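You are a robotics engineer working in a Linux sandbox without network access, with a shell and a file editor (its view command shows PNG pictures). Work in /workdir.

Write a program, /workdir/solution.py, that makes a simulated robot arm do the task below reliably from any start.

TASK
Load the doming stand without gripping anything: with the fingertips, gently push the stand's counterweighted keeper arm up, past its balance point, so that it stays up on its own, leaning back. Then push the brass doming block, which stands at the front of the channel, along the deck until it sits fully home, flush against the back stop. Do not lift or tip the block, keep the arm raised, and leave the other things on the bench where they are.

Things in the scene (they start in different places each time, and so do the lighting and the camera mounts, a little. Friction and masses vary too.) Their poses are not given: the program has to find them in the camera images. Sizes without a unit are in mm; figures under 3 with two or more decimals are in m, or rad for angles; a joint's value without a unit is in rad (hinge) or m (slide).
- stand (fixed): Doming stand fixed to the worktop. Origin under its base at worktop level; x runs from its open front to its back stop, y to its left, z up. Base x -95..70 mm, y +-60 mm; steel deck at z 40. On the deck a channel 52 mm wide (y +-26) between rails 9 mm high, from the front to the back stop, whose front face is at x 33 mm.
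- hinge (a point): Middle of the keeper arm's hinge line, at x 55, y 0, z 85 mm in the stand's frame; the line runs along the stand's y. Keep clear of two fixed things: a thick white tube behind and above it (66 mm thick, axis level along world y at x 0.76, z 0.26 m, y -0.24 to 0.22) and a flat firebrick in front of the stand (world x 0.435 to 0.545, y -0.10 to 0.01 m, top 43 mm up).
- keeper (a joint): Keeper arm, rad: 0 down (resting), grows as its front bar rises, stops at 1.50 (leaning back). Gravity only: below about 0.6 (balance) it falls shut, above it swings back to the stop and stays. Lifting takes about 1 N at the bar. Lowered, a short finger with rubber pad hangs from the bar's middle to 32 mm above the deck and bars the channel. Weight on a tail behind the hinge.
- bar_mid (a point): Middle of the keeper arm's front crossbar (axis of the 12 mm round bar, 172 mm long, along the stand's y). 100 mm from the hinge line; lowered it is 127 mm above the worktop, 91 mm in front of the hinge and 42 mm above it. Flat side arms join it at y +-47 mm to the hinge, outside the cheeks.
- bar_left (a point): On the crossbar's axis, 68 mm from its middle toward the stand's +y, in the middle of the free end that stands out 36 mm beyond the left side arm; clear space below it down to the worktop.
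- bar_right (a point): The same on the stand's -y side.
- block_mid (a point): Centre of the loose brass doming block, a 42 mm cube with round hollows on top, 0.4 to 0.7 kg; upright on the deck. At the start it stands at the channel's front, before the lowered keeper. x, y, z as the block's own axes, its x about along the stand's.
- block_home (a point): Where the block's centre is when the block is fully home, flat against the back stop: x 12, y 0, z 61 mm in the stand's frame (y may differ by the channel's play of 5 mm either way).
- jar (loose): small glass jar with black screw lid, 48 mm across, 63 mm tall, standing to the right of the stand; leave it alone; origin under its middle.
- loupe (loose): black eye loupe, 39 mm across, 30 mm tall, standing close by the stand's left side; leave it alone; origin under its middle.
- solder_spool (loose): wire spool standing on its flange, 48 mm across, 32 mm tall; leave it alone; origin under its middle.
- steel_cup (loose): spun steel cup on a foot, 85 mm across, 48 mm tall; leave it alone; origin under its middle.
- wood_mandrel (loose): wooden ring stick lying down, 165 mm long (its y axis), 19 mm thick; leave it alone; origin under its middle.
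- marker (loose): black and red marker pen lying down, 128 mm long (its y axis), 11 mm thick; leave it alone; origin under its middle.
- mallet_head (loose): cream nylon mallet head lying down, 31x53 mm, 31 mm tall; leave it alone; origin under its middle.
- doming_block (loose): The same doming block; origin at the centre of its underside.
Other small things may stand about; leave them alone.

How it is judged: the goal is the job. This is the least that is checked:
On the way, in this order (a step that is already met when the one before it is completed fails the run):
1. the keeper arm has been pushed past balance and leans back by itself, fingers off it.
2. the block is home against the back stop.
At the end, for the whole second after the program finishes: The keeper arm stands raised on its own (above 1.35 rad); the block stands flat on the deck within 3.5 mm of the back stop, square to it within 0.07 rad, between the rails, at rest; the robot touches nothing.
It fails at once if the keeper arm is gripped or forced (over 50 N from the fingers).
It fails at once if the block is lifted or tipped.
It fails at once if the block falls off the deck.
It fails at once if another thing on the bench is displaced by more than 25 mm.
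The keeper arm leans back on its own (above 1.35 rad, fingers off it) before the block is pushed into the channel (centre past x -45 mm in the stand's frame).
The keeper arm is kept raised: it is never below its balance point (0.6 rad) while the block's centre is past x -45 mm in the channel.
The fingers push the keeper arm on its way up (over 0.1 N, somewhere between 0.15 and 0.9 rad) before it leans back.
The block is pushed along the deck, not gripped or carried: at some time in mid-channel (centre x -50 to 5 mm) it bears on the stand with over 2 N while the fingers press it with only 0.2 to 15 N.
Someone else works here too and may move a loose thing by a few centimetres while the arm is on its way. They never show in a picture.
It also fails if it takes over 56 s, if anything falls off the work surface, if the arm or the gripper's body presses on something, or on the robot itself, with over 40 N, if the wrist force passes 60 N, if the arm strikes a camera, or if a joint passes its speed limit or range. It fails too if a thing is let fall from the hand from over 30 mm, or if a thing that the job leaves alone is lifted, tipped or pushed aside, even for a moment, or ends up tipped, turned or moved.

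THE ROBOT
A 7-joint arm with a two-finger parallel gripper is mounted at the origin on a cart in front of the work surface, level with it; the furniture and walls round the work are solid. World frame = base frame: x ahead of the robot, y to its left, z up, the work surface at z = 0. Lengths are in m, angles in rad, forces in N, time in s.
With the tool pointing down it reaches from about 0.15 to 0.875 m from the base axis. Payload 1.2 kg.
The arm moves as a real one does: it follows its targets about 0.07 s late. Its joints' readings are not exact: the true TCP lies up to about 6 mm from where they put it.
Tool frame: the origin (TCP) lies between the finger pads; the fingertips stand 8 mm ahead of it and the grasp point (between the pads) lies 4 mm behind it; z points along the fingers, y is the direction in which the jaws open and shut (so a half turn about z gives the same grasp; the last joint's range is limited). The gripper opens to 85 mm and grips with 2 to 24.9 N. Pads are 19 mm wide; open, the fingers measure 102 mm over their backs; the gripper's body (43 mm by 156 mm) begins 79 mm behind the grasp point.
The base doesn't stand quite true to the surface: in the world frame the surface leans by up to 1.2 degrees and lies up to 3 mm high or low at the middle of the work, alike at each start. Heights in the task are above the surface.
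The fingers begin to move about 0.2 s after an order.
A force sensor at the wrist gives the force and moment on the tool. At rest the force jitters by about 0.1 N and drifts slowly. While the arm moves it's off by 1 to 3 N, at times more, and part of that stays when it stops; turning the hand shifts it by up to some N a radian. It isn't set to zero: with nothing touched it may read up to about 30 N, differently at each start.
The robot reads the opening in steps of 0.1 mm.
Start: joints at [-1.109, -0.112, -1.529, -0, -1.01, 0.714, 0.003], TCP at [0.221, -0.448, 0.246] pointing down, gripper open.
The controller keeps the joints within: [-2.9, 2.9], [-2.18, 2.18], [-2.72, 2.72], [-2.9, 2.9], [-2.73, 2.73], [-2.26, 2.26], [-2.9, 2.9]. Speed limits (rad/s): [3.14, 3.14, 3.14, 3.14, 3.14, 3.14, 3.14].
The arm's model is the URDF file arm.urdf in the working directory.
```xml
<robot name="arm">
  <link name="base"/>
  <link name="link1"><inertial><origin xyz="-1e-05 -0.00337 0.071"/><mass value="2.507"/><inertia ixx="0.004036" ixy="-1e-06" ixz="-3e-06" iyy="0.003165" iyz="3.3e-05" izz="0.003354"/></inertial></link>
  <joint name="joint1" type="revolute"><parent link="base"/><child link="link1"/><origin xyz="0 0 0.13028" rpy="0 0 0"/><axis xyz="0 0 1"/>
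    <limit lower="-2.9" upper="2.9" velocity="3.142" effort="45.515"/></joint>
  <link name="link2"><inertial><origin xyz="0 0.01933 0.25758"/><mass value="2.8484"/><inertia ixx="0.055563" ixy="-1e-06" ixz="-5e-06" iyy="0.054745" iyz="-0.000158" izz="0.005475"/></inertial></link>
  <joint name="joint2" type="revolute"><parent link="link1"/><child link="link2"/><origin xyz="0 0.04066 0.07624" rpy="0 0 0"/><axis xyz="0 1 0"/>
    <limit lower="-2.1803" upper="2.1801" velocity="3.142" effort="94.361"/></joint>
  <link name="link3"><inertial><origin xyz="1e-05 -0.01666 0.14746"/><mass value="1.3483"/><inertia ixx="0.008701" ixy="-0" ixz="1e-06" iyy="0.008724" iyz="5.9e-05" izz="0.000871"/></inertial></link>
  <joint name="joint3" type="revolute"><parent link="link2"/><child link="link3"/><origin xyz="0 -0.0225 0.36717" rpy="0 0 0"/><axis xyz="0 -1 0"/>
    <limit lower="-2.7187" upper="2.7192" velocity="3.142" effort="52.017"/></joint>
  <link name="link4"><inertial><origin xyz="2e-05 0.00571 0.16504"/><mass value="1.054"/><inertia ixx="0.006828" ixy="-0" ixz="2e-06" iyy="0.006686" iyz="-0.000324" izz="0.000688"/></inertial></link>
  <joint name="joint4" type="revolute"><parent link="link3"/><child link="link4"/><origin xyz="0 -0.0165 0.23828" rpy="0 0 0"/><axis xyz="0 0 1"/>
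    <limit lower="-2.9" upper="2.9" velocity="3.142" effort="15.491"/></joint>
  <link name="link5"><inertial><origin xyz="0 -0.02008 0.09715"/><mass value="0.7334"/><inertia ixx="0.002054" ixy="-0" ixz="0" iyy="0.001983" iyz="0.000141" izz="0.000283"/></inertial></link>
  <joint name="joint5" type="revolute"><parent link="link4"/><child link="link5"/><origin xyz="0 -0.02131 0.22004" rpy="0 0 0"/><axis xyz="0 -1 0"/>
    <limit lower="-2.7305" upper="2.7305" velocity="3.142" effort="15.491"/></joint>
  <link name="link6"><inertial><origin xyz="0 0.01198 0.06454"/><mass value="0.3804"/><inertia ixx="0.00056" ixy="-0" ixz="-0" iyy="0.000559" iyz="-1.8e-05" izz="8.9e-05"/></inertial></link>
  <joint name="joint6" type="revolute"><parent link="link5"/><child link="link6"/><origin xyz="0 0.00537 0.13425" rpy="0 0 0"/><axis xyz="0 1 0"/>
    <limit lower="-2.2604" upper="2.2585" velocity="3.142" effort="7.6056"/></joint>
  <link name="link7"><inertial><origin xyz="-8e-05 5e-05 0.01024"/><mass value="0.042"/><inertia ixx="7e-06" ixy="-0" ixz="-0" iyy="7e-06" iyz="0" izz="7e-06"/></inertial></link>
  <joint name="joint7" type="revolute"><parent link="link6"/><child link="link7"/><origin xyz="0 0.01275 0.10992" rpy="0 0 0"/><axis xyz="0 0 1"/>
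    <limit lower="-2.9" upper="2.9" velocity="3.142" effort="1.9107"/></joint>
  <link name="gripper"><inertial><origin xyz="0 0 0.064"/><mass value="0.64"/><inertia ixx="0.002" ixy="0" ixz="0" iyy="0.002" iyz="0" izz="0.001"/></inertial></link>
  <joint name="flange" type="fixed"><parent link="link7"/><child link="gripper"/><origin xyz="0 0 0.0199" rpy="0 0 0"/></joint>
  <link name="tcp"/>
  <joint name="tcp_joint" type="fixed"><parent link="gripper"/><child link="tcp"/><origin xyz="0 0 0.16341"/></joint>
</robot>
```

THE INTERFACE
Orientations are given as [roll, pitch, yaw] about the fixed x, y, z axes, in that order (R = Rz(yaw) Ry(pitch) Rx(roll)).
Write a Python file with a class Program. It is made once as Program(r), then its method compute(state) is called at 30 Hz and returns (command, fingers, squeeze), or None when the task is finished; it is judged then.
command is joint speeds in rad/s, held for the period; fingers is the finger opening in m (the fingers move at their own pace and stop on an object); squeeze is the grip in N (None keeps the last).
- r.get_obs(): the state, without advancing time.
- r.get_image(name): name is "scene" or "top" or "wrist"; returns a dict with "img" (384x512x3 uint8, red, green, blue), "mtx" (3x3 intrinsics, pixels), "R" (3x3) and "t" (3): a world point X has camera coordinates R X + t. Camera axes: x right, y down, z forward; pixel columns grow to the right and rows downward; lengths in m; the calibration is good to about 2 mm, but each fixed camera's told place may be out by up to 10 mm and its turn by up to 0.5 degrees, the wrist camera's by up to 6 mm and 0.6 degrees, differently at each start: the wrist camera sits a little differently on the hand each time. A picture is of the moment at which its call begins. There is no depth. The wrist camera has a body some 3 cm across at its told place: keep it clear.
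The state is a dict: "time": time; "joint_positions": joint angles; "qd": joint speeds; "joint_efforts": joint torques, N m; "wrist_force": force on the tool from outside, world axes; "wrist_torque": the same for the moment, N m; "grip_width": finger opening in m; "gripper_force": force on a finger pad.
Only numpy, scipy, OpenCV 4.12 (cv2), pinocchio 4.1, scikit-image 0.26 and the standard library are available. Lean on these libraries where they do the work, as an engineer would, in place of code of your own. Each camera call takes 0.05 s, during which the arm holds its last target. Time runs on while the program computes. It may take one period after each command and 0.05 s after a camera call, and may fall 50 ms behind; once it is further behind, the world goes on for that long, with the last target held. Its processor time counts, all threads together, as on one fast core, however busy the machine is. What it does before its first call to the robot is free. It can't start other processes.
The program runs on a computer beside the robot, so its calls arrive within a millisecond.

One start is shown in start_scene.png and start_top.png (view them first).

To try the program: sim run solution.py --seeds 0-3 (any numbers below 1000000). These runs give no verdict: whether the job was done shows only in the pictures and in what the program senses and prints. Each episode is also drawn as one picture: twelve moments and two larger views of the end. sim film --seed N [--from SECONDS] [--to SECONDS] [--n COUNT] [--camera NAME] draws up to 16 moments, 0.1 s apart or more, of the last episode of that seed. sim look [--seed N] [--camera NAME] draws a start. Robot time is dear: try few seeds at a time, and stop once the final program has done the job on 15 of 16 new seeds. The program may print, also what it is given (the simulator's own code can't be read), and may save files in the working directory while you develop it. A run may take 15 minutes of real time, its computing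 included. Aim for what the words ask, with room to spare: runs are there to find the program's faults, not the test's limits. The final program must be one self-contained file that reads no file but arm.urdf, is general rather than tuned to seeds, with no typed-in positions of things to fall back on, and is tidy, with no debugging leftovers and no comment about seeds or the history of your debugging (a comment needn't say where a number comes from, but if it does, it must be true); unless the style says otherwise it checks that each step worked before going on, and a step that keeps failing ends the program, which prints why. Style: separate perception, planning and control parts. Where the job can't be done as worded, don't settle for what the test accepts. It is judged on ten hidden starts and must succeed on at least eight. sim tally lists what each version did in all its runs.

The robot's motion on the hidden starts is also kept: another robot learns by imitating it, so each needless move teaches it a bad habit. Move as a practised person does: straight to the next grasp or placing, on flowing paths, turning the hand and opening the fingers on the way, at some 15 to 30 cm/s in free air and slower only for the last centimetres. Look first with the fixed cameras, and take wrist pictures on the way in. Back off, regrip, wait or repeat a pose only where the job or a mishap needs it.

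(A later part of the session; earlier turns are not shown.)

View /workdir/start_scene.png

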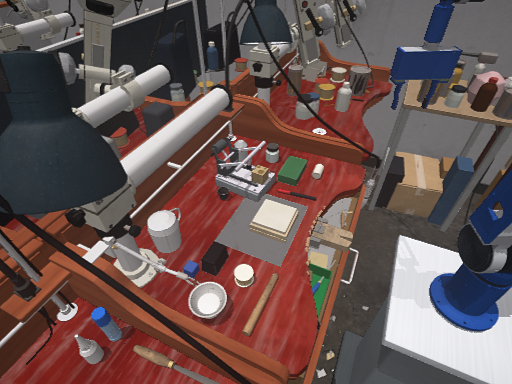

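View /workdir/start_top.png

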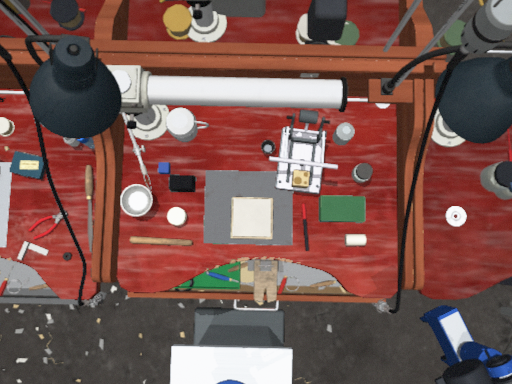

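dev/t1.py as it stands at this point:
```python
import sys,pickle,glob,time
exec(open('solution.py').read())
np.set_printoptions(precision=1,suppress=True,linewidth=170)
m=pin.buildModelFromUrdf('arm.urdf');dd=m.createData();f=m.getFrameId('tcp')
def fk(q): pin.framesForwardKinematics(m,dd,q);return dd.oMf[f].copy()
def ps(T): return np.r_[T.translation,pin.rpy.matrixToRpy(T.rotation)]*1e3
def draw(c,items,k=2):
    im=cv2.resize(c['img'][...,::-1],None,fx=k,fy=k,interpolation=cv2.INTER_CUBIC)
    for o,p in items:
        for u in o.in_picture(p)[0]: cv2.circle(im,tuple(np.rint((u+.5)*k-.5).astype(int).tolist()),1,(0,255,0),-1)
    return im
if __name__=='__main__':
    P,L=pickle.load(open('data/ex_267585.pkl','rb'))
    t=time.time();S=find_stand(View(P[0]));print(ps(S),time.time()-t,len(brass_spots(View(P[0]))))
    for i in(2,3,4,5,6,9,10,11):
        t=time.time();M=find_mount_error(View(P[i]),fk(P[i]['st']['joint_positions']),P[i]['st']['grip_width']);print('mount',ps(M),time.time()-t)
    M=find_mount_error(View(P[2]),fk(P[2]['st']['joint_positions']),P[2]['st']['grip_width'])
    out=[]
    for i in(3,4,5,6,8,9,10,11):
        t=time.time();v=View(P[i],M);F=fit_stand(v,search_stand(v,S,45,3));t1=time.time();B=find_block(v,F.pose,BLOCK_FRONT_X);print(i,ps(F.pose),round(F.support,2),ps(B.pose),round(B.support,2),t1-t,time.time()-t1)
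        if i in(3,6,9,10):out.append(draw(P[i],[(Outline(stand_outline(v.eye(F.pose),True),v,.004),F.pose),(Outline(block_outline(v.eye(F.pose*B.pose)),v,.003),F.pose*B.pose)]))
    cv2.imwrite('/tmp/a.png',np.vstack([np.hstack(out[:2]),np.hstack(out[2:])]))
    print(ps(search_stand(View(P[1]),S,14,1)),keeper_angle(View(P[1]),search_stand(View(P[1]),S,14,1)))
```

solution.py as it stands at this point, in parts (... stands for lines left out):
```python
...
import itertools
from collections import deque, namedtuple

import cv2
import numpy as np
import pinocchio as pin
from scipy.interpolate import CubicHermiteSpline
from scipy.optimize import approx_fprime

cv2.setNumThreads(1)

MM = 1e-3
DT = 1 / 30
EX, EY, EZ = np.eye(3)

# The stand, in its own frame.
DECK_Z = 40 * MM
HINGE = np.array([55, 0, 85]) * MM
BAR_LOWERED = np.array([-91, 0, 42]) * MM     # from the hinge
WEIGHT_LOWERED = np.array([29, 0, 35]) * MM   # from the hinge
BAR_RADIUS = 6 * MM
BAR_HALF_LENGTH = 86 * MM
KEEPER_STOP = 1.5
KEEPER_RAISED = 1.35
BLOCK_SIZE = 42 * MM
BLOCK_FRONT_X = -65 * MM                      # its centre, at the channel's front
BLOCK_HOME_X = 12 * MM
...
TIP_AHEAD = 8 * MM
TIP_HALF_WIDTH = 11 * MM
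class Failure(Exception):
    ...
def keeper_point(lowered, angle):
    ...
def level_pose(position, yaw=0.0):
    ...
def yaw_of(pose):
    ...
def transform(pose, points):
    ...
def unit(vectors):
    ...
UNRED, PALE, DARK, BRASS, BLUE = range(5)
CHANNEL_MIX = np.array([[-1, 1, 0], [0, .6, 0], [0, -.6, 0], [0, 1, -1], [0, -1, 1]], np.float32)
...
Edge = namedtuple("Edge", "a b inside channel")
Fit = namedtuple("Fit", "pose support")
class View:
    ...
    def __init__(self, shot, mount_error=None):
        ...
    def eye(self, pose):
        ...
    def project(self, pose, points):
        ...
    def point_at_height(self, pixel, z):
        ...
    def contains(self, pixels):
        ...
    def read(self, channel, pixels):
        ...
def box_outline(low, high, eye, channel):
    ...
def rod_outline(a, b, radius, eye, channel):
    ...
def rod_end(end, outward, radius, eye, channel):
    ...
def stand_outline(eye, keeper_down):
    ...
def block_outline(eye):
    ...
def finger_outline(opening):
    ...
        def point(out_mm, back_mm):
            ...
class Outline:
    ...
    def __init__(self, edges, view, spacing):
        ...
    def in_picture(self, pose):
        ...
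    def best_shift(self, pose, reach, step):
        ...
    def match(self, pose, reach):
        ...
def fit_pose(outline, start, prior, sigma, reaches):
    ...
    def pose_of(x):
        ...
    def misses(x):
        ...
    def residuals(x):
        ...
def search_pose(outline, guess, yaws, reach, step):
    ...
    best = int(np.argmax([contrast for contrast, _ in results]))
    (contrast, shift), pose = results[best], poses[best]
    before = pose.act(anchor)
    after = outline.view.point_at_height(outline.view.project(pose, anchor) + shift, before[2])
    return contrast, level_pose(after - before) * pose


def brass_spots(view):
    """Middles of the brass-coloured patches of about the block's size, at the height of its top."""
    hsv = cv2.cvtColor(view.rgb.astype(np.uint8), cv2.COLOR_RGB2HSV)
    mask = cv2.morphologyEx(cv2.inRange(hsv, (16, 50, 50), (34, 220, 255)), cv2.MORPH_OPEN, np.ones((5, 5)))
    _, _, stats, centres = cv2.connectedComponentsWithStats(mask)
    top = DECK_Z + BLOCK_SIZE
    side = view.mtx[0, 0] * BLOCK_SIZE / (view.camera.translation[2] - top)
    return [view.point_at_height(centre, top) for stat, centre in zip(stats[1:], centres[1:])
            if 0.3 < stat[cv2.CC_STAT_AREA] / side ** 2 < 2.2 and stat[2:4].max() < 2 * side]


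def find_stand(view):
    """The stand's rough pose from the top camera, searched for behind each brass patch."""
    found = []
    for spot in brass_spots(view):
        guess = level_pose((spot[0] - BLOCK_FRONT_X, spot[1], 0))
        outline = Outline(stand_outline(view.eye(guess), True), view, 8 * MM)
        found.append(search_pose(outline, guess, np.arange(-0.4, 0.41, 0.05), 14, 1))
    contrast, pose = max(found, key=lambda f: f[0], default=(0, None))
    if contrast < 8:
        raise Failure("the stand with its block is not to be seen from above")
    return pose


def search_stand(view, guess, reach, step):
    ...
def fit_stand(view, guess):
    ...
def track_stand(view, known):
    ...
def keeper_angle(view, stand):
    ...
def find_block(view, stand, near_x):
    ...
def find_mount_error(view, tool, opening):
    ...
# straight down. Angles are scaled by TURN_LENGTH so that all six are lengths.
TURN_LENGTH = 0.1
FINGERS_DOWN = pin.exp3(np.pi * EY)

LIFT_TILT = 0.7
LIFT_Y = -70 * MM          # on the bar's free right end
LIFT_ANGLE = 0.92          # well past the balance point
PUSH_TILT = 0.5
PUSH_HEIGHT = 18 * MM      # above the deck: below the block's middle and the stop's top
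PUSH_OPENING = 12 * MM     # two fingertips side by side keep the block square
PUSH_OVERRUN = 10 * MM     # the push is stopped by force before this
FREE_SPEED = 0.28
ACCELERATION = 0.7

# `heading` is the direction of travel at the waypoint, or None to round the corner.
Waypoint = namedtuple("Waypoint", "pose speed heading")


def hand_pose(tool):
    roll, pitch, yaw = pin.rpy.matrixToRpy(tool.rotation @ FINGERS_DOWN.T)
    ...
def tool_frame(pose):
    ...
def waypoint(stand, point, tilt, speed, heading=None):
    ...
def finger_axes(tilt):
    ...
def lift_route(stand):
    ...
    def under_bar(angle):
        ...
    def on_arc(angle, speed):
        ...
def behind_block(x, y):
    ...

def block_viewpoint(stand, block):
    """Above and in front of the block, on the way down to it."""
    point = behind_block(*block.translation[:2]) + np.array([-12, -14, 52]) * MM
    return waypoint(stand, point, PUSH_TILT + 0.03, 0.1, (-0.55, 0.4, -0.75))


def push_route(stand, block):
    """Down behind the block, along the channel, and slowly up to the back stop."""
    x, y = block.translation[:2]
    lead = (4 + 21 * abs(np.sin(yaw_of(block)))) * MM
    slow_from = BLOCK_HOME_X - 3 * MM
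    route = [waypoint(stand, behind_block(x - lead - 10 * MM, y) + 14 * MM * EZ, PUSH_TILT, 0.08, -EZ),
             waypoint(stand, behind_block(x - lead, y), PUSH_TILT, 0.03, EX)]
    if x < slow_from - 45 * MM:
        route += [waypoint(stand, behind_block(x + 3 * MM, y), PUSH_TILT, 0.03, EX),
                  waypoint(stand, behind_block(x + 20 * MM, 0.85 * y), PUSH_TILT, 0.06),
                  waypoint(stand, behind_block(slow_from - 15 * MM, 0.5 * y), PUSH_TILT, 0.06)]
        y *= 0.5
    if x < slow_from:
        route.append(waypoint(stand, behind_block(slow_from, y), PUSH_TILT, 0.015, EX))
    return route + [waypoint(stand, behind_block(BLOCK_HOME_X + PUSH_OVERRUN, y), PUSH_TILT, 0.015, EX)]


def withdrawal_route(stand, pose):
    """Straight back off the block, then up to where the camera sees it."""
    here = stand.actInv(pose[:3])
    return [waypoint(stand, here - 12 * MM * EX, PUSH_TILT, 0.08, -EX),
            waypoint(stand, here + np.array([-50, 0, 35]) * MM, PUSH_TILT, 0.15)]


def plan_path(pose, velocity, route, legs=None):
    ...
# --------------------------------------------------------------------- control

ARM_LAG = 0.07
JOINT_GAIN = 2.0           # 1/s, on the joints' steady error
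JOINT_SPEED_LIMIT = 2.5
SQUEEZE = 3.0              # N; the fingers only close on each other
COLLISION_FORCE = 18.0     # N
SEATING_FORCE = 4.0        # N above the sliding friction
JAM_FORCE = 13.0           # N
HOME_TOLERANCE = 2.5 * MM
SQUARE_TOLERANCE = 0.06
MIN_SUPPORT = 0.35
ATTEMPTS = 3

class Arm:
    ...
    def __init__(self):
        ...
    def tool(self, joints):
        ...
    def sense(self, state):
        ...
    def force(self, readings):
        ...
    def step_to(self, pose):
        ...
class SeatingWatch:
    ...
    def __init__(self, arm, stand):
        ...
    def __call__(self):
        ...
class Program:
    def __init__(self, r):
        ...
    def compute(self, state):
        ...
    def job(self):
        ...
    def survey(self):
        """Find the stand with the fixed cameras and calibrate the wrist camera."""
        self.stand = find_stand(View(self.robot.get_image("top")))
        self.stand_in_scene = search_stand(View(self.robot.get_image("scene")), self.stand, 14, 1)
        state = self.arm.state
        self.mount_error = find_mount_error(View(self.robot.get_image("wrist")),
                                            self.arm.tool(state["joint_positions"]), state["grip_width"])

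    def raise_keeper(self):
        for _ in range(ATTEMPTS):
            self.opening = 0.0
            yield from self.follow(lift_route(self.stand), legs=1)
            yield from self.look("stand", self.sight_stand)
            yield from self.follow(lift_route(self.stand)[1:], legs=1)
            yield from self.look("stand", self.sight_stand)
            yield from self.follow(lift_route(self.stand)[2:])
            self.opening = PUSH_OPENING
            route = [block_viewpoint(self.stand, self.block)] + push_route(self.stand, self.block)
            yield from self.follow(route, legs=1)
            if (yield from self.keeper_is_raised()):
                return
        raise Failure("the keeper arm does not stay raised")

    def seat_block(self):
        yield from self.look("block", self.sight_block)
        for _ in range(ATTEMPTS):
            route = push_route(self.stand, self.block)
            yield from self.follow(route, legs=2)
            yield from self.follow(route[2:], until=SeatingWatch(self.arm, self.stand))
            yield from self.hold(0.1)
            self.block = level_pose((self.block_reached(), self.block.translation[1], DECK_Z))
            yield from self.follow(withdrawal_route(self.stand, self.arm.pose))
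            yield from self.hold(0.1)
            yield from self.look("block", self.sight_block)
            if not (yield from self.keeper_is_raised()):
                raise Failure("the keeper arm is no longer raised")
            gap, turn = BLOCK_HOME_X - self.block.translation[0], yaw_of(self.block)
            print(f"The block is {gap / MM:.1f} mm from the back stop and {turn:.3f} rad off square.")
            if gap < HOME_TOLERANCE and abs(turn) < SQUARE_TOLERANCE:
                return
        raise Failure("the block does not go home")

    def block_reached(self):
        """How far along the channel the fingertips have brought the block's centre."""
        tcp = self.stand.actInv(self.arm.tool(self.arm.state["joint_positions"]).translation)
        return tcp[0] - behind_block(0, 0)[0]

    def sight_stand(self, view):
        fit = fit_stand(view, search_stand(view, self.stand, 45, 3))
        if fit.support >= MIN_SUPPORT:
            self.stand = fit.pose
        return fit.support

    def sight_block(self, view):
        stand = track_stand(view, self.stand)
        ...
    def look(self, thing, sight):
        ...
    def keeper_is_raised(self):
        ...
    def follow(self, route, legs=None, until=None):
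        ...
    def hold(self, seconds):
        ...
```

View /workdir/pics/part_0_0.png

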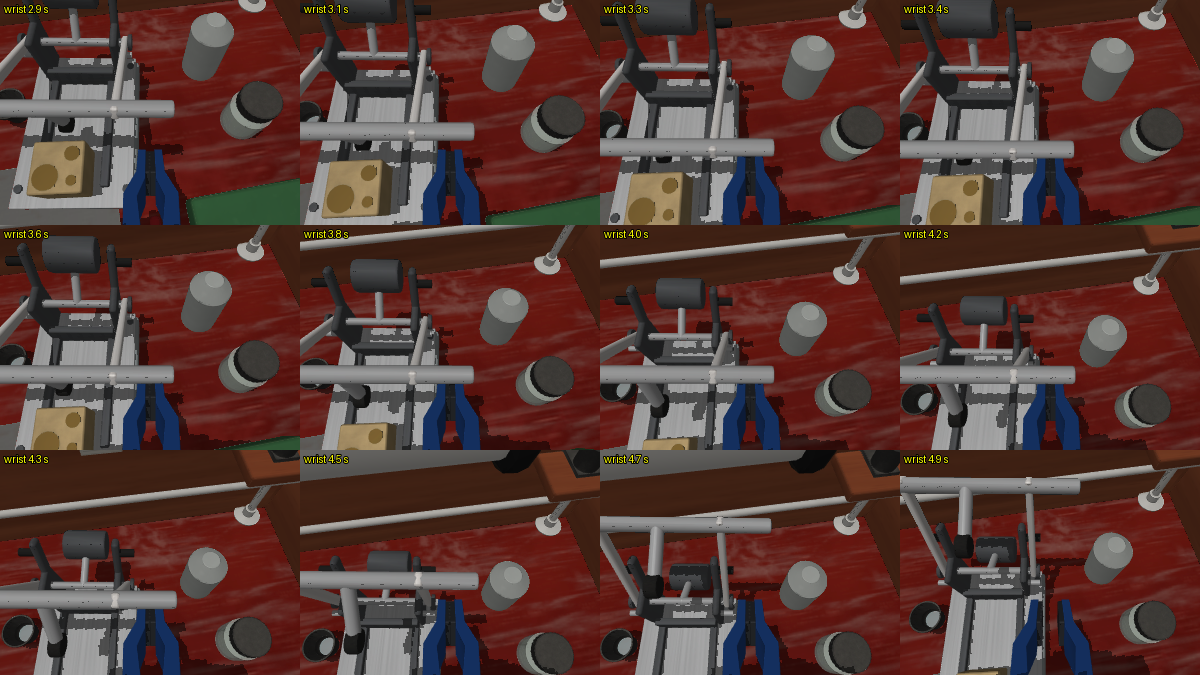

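```bash
cd /workdir; python3 - <<'E'
s=open('solution.py').read()
a=s.index('def push_route');b=s.index('def withdrawal_route')
s=s[:a]+'''def descent_route(stand, block):
    """Down in front of the block, ending just short of its nearest corner."""
    x, y = block.translation[:2]
    short = behind_block(x - 4 * MM - BLOCK_SIZE / 2 * abs(np.sin(yaw_of(block))), y)
    return [waypoint(stand, short + np.array([-9, 0, 17]) * MM, PUSH_TILT, 0.07, (0.2, 0, -1)),
            waypoint(stand, short + 2 * MM * EZ, PUSH_TILT, 0.03, (1, 0, -0.5))]


def push_route(stand, block):
    """Along the channel, easing the block toward its middle, and slowly up to the back stop."""
    x, y = block.translation[:2]
    slow_from = BLOCK_HOME_X - 2 * MM
    route = []
    if x < slow_from - 45 * MM:
        route += [waypoint(stand, behind_block(x + 3 * MM, y), PUSH_TILT, 0.03, EX),
                  waypoint(stand, behind_block(x + 18 * MM, 0.85 * y), PUSH_TILT, 0.065),
                  waypoint(stand, behind_block(slow_from - 14 * MM, 0.5 * y), PUSH_TILT, 0.065)]
        y *= 0.5
    if x < slow_from:
        route.append(waypoint(stand, behind_block(slow_from, y), PUSH_TILT, CREEP_SPEED, EX))
    return route + [waypoint(stand, behind_block(BLOCK_HOME_X + PUSH_OVERRUN, y), PUSH_TILT, CREEP_SPEED, EX)]


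'''+s[b:]
s=s.replace('FREE_SPEED = 0.28\n','FREE_SPEED = 0.28\nCREEP_SPEED = 0.012\n').replace('PUSH_TILT = 0.5','PUSH_TILT = 0.45').replace('SEATING_FORCE = 4.0 ','SEATING_FORCE = 3.0 ').replace('PUSH_TILT + 0.03','PUSH_TILT + 0.06')
a=s.index('    def raise_keeper');b=s.index('    def block_reached')
s=s[:a]+'''    def raise_keeper(self):
        """Lift the keeper; it is checked once the hand has come round to the block."""
        for _ in range(ATTEMPTS):
            self.opening = 0.0
            yield from self.follow(lift_route(self.stand), legs=1)
            yield from self.look("stand", self.sight_stand)
            yield from self.follow(lift_route(self.stand)[1:], legs=1)
            yield from self.look("stand", self.sight_stand)
            yield from self.follow(lift_route(self.stand)[2:])
            self.opening = PUSH_OPENING
            yield from self.follow([block_viewpoint(self.stand, self.block)]
                                   + descent_route(self.stand, self.block), legs=1)
            yield from self.look("block", self.sight_block)
            yield from self.descend_to_block()
            if (yield from self.keeper_is_raised()):
                return
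        raise Failure("the keeper arm does not stay raised")

    def descend_to_block(self):
        descent = descent_route(self.stand, self.block)
        yield from self.follow(descent + push_route(self.stand, self.block), legs=len(descent))

    def seat_block(self):
        """Push the block until it stops, draw back, and see where it stands."""
        for attempt in range(ATTEMPTS):
            if attempt:
                yield from self.descend_to_block()
            yield from self.follow(push_route(self.stand, self.block), until=SeatingWatch(self.arm, self.stand))
            yield from self.hold(DT)
            self.block = level_pose((self.block_reached(), self.block.translation[1], DECK_Z))
            yield from self.follow(withdrawal_route(self.stand, self.arm.pose))
            yield from self.hold(0.1)
            yield from self.look("block", self.sight_block)
            if not (yield from self.keeper_is_raised()):
                raise Failure("the keeper arm is no longer raised")
            gap, turn = BLOCK_HOME_X - self.block.translation[0], yaw_of(self.block)
            print(f"The block is {gap / MM:.1f} mm from the back stop and {turn:.3f} rad off square.")
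            if gap < HOME_TOLERANCE and abs(turn) < SQUARE_TOLERANCE:
                return
        raise Failure("the block does not go home")

'''+s[b:]
open('solution.py','w').write(s)
E
mkdir -p data/t data/s; for s in $(seq 20 79); do f=$(sim look --seed $s --camera top | awk '{print $2}'); mv $f data/t/t$s.png; done
cat > dev/t5.py <<'E'
__name__='x';exec(open('dev/t1.py').read())
D=pickle.load(open('data/cap_267585.pkl','rb'));out=[]
for fn in sorted(glob.glob('data/t/*')):
    c=dict(D['top'],img=cv2.imread(fn)[...,::-1].copy());v=View(c);r=[]
    for spot in brass_spots(v):
        g=level_pose((spot[0]-BLOCK_FRONT_X,spot[1],0));r.append(search_pose(Outline(stand_outline(v.eye(g),True),v,8*MM),g,np.arange(-.4,.41,.05),14,1))
    r.sort(key=lambda x:-x[0]);S=r[0][1];print(fn,np.array([x[0] for x in r]),ps(S)[[0,1,5]])
    im=draw(c,[(Outline(stand_outline(v.eye(S),True),v,.008),S)]);u=(v.project(S,np.array([0,0,.06]))*2).astype(int);out.append(im[u[1]-100:u[1]+100,u[0]-90:u[0]+90])
cv2.imwrite('/tmp/a.png',np.vstack([np.hstack(out[i:i+10]) for i in range(0,60,10)]))
Ms=[]
for fn in sorted(glob.glob('data/w/*')):
    c=dict(D['wrist'],img=cv2.imread(fn)[...,::-1].copy())
    Ms.append(ps(find_mount_error(View(c),fk(D['st']['joint_positions']),.0846)))
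Ms=np.array(Ms);print(Ms.mean(0),Ms.std(0),Ms.min(0),Ms.max(0),np.sort(np.linalg.norm(Ms[:,:3],axis=1)))
E
python3 dev/t5.py
```

View /tmp/a.png

```text
data/t/t20.png [21.8  5.8  5.   3.9] [668.5 -64.8  50. ]
data/t/t21.png [21.5  5.3] [ 653.6  -45.7 -150. ]
data/t/t22.png [24.8] [ 647.2 -133.6   50. ]
data/t/t23.png [20.8  6.1  3.8] [ 677.4  -32.7 -150. ]
data/t/t24.png [25.4  6.7  4.6] [ 678.7 -105.6    0. ]
data/t/t25.png [23.1  5.8] [ 669.1 -152.  -100. ]
data/t/t26.png [25.5  6.3] [ 663.  -117.1   50. ]
data/t/t27.png [24.4  5.7  5.5  4.3  2.7] [ 682.   -93.8 -100. ]
data/t/t28.png [24.] [ 674.6   14.9 -150. ]
data/t/t29.png [23.5  5.3  4.7] [ 646.8  -77.4 -100. ]
data/t/t30.png [24.   5.8  5.4  4.8] [677.5 -94.4   0. ]
data/t/t31.png [24.1  6.9  4.7  4.6  3.5] [ 676.9 -141.8    0. ]
data/t/t32.png [24.   5.3  3.3] [660.6 -51.6 -50. ]
data/t/t33.png [23.5  5. ] [646.6 -75.5 -50. ]
data/t/t34.png [22.5  5.5] [676.1  -4.7 100. ]
data/t/t35.png [23.6  5.5  5.1  3.4] [664.7 -78.8 150. ]
data/t/t36.png [24.9  5.6  3.2] [ 652.3 -108.5  -50. ]
data/t/t37.png [23.5  5.7  5.   4.8  3.7] [658.9 -53.7  50. ]
data/t/t38.png [25.5  5.8  3.1] [ 654.6 -128.5   50. ]
data/t/t39.png [23.8  5. ] [682.8 -80.1 -50. ]
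data/t/t40.png [23.7  5.2  5.2  3.6] [ 667.8  -60.2 -150. ]
data/t/t41.png [23.1  5.7] [654.7 -27.1 100. ]
data/t/t42.png [24.5] [653.6 -81.1  50. ]
data/t/t43.png [23.8  5.4  3.9] [ 682.3 -157.1  150. ]
data/t/t44.png [23.6  5.9  3.2] [ 666.6 -128.3  150. ]
data/t/t45.png [21.9  5.7  4.9  4.7  3.5] [656.2 -64.8 100. ]
data/t/t46.png [24.8  5.7] [ 690.3 -164.6   50. ]
data/t/t47.png [24.7  5.7] [ 682.6  -38.5 -100. ]
data/t/t48.png [22.3  5.5  5.5  4.7] [653. -58. 100.]
data/t/t49.png [23.8  5.8  3.1] [662.  -74.3   0. ]
data/t/t50.png [22.3  6.4  5.5  3.8] [666.1 -22.4 150. ]
data/t/t51.png [24.6  5.9  5.4  4.8  3.3] [ 683.   -91.5 -100. ]
data/t/t52.png [23.5  6.   3.1] [ 669.1  -56.  -150. ]
data/t/t53.png [21.6  5.3  5.2] [667.9 -54.9 150. ]
data/t/t54.png [24.   4.4] [661.2 -65.6  50. ]
data/t/t55.png [23.1  6.5  4.8] [675.    8.4 -50. ]
data/t/t56.png [24.4  5.6  5.5  4.5  4.1] [ 669.4 -147.2  100. ]
data/t/t57.png [25.1  5.5  4.6  4.4  3.6] [655.4 -96.8 -50. ]
data/t/t58.png [20.5  5.4  5.1] [ 674.5   15.7 -100. ]
data/t/t59.png [22.6  5.6  4.6  3.5] [652.2   0.8   0. ]
data/t/t60.png [23.9  5.6] [ 671.7 -174.2  150. ]
data/t/t61.png [23.5  4.5] [679.1 -38.9 100. ]
data/t/t62.png [24.6  5.5] [657.4 -30.  -50. ]
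data/t/t63.png [21.6  6.4  5.5  4.4  3.3] [660.9  -0.7   0. ]
data/t/t64.png [5.2 5.2 4.6 3.2] [ 407.6  607.5 -100. ]
data/t/t65.png [23.   5.9  5.4  5.4  4.2  3.1] [ 660.4  -62.4 -100. ]
data/t/t66.png [23.   6.2  4.6  3.9] [672.  -44.2  50. ]
data/t/t67.png [22.7  6.1  6.   4.7  4.4  4.3] [ 661.8 -159.9 -100. ]
data/t/t68.png [22.5  5.6] [645.5  -7.2   0. ]
data/t/t69.png [22.3  5.4  3.3] [662.  -57.8 100. ]
data/t/t70.png [21.6  5.2  4.3] [671.6 -12.9 150. ]
data/t/t71.png [23.  5.  3.] [681.6 -70.9  50. ]
data/t/t72.png [23.6  5.8  4.   3.3  1.8] [ 675.3 -147.3 -150. ]
data/t/t73.png [23.8  5.8  4.7] [660.4 -88.9 150. ]
data/t/t74.png [25.2  5.5  4.9  4.7  3.3] [677.8 -77.7  50. ]
data/t/t75.png [24.7  7. ] [ 647.1 -124.8   50. ]
data/t/t76.png [22.7  5.5  4.8  4.6] [689.4   3.2  50. ]
data/t/t77.png [22.2  5.9  5.2  5.2  3.8] [685.2 -58.8 -50. ]
data/t/t78.png [8.7 5.2] [601.6 392.6  50. ]
data/t/t79.png [25.2  4.7] [ 652.3 -138.5 -200. ]
Traceback (most recent call last):
  File "/workdir/dev/t5.py", line 9, in <module>
    cv2.imwrite('/tmp/a.png',np.vstack([np.hstack(out[i:i+10]) for i in range(0,60,10)]))
                             ~~~~~~~~~^^^^^^^^^^^^^^^^^^^^^^^^^^^^^^^^^^^^^^^^^^^^^^^^^^
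ValueError: all the input array dimensions except for the concatenation axis must match exactly, but along dimension 1, the array at index 0 has size 1800 and the array at index 4 has size 1620
```

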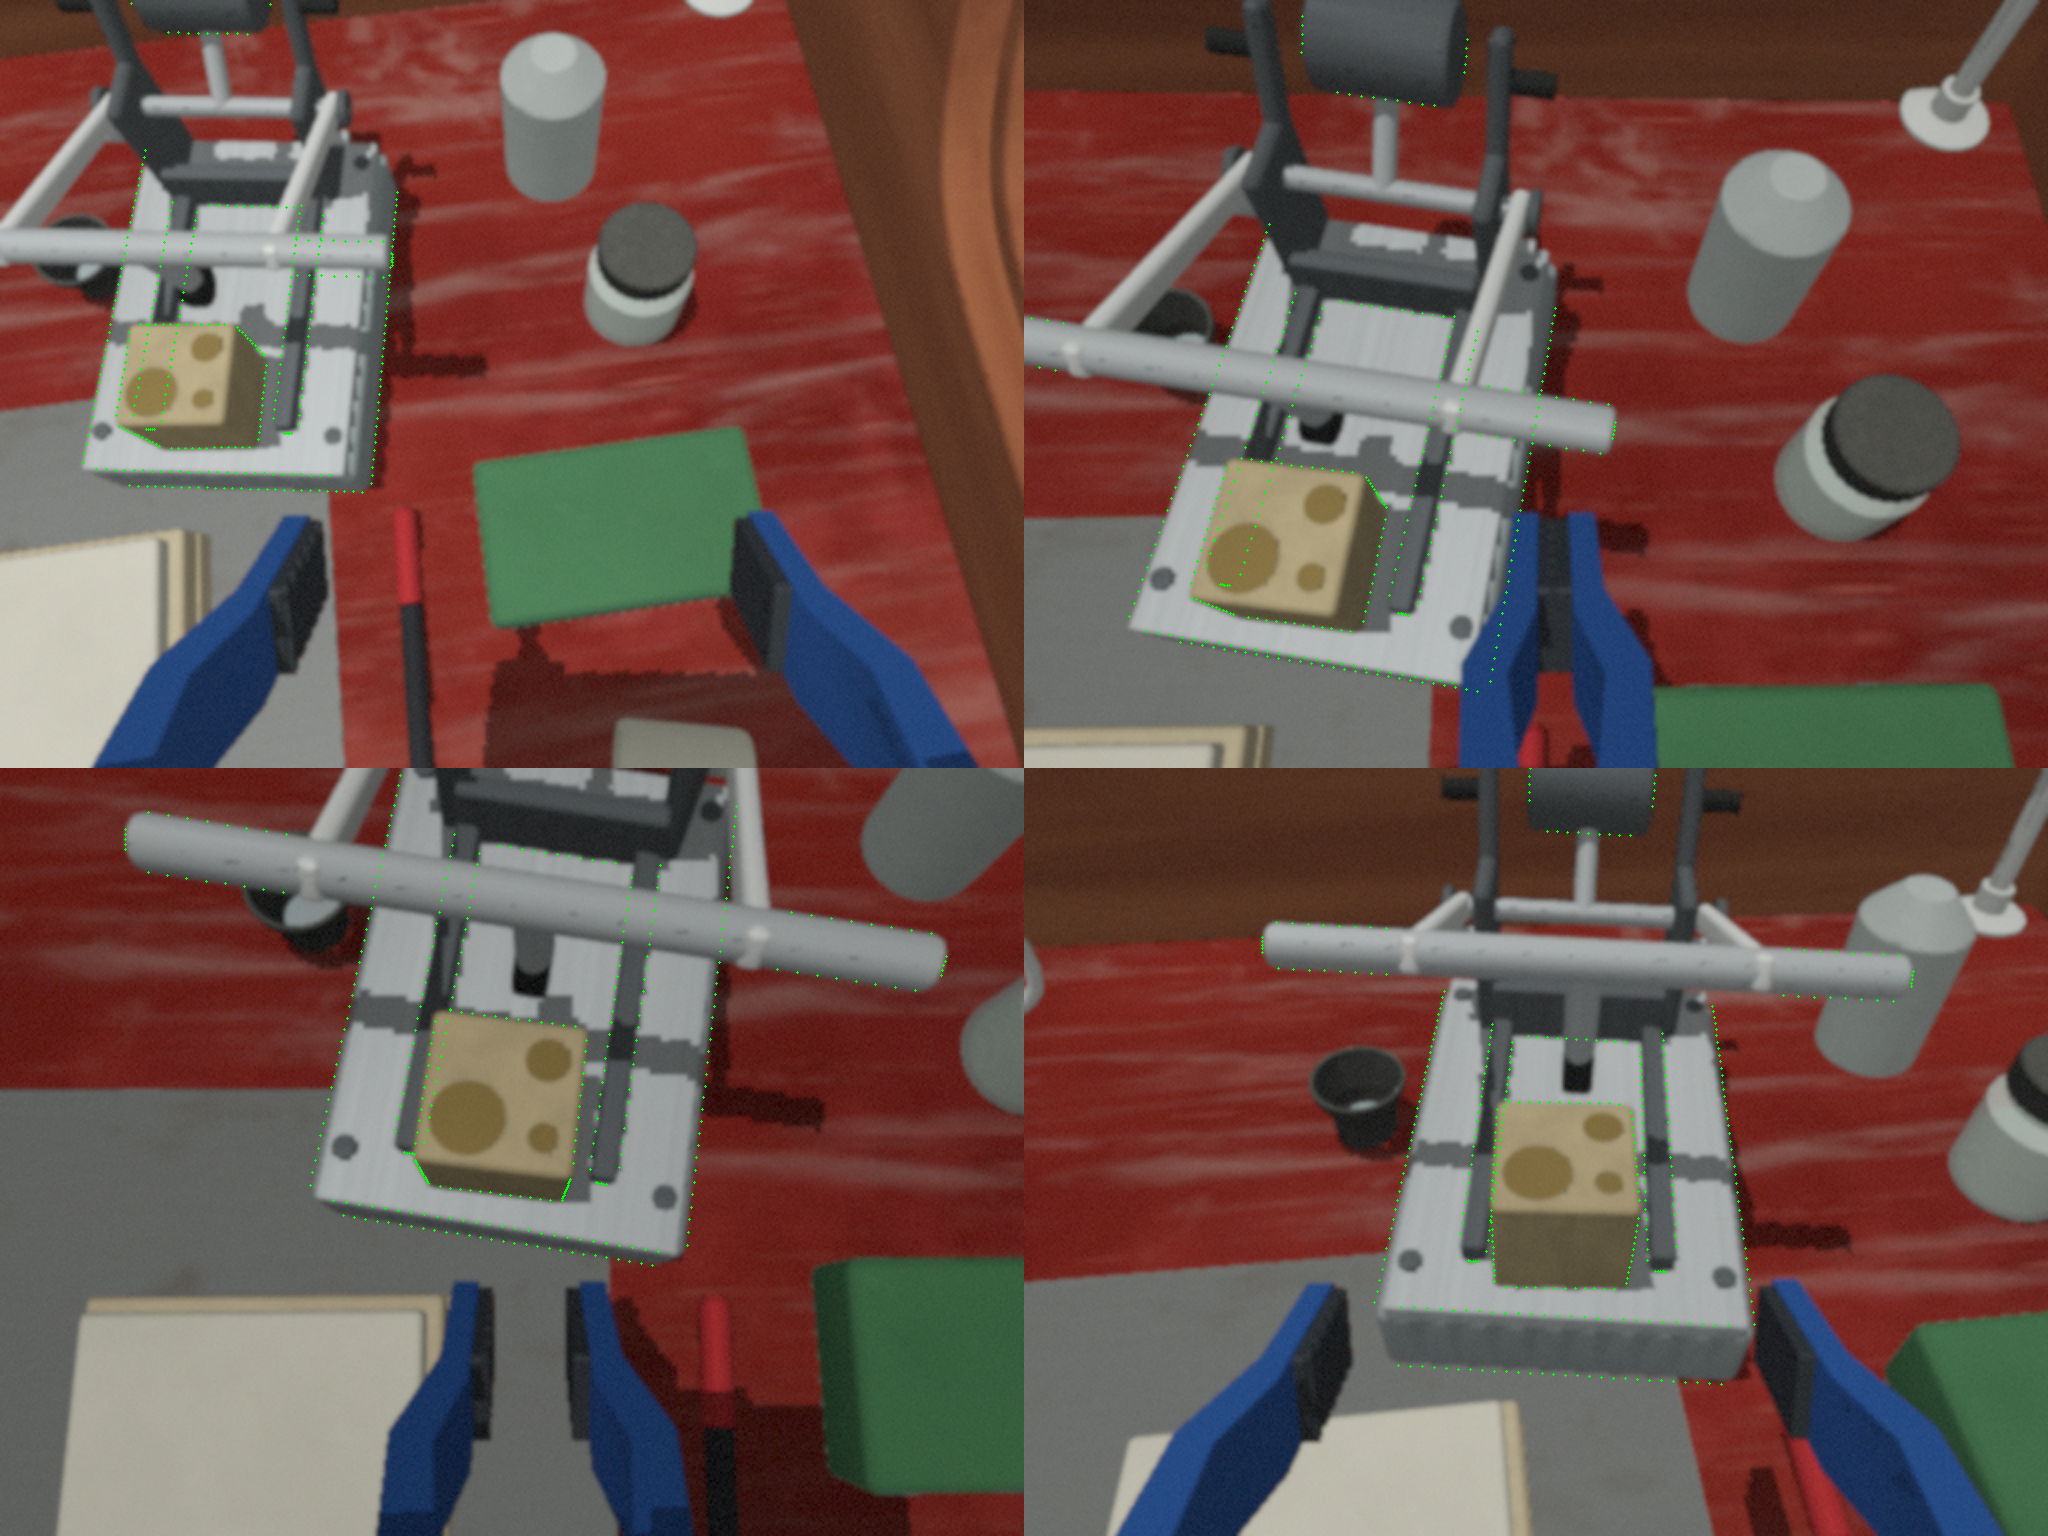

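```bash
cd /workdir; python3 -c "
import cv2,numpy as np
o=[]
for s in (64,78):
    i=cv2.imread(f'data/t/t{s}.png');h=cv2.cvtColor(cv2.GaussianBlur(i,(0,0),.7),cv2.COLOR_BGR2HSV);m=cv2.inRange(h,(16,50,50),(34,220,255))
    o.append(np.hstack([i,cv2.cvtColor(m,cv2.COLOR_GRAY2BGR)]))
cv2.imwrite('/tmp/a.png',cv2.resize(np.vstack(o),None,fx=1.8,fy=1.8))"
```

View /tmp/a.png

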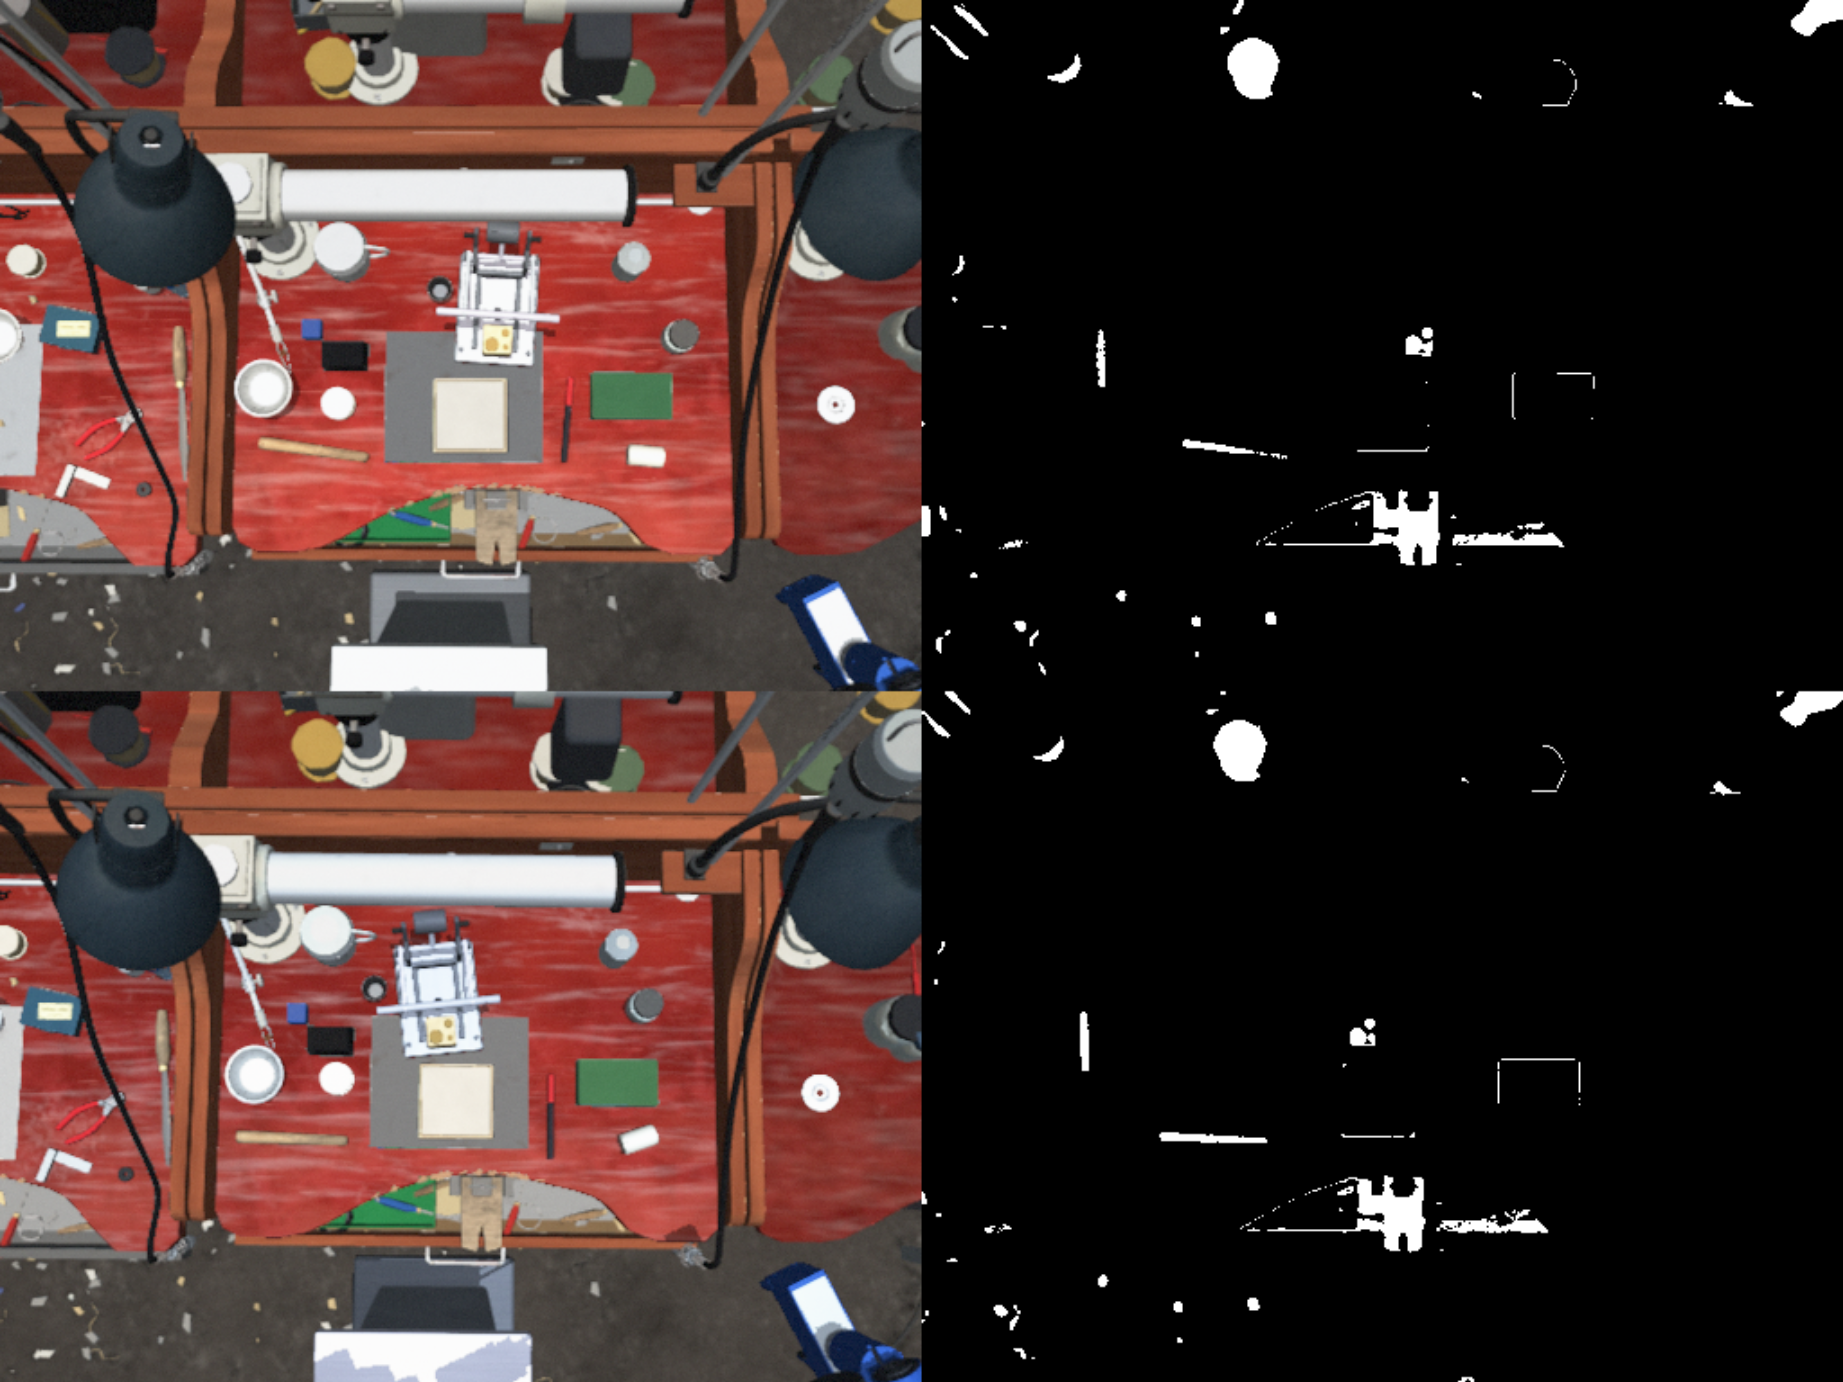

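```bash
cd /workdir; python3 - <<'E'
s=open('solution.py').read()
a=s.index('def brass_spots');b=s.index('def find_stand')
s=s[:a]+'''def brass_spots(view, count=5):
    """The yellowest spots of the block's size within the arm's reach, at the height of its top."""
    top = DECK_Z + BLOCK_SIZE
    side = round(view.mtx[0, 0] * BLOCK_SIZE / (view.camera.translation[2] - top))
    yellow = np.minimum(view.rgb[..., 0], view.rgb[..., 1]) - view.rgb[..., 2]
    standing_out = cv2.blur(yellow, (side, side)) - cv2.blur(yellow, (2 * side, 2 * side))
    spots = [view.point_at_height((col, row), top)
             for row, col in peak_local_max(standing_out, min_distance=side, num_peaks=30)]
    return [spot for spot in spots if np.hypot(*spot[:2]) < ARM_REACH][:count]


'''+s[b:]
s=s.replace('import approx_fprime\n','import approx_fprime\nfrom skimage.feature import peak_local_max\n').replace('contrast < 8','contrast < 13').replace('EX, EY, EZ = np.eye(3)\n','EX, EY, EZ = np.eye(3)\nARM_REACH = 0.875\n')
open('solution.py','w').write(s)
t=open('dev/t5.py').read().replace("    r.sort(key=lambda x:-x[0]);S=r[0][1];print(fn,np.array([x[0] for x in r]),ps(S)[[0,1,5]])","    k=np.argmax([x[0] for x in r]);r.sort(key=lambda x:-x[0]);S=r[0][1];print(k,round(r[0][0]),round(r[1][0]),end=' | ')")
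open('dev/t5.py','w').write(t)
E
python3 dev/t5.py
```

View /tmp/a.png

```text
0 21 6 | 0 22 6 | 0 24 7 | 0 21 6 | 0 25 6 | 0 24 6 | 0 25 6 | 0 24 7 | 0 24 6 | 0 23 7 | 0 24 6 | 0 25 7 | 0 24 7 | 0 24 6 | 0 23 7 | 0 24 7 | 0 25 7 | 0 24 6 | 0 26 6 | 0 24 6 | 0 23 6 | 0 23 8 | 0 24 6 | 0 24 7 | 0 24 6 | 0 22 6 | 0 24 6 | 0 25 6 | 0 22 7 | 0 24 6 | 0 22 6 | 0 24 7 | 0 23 7 | 0 21 7 | 0 24 8 | 0 23 6 | 0 24 6 | 0 25 6 | 0 21 6 | 0 23 6 | 0 24 6 | 0 24 6 | 0 24 7 | 0 22 6 | 0 24 7 | 0 23 6 | 0 23 7 | 0 24 6 | 0 22 5 | 0 22 6 | 0 22 7 | 0 23 6 | 0 24 7 | 0 24 7 | 0 25 6 | 0 24 7 | 0 23 6 | 0 22 7 | 0 25 7 | 0 24 6 | [ 0.3 -0.3 -3.7 -0.2  0.1  2.3] [2.1 2.7 2.7 0.5 0.4 2.7] [-4.5 -5.7 -8.6 -1.  -1.1 -3.8] [4.3 4.6 1.5 0.7 0.8 7.3] [1.5 1.6 1.7 1.7 1.8 1.8 3.1 3.2 3.3 3.6 3.9 4.  4.1 4.1 4.3 4.4 5.1 5.1 5.1 5.4 5.6 5.7 6.1 6.2 6.3 6.4 6.5 6.6 6.7 6.8 6.9 7.1 7.4 7.5 7.8 7.9 8.1 8.7 8.9 9.4]
```

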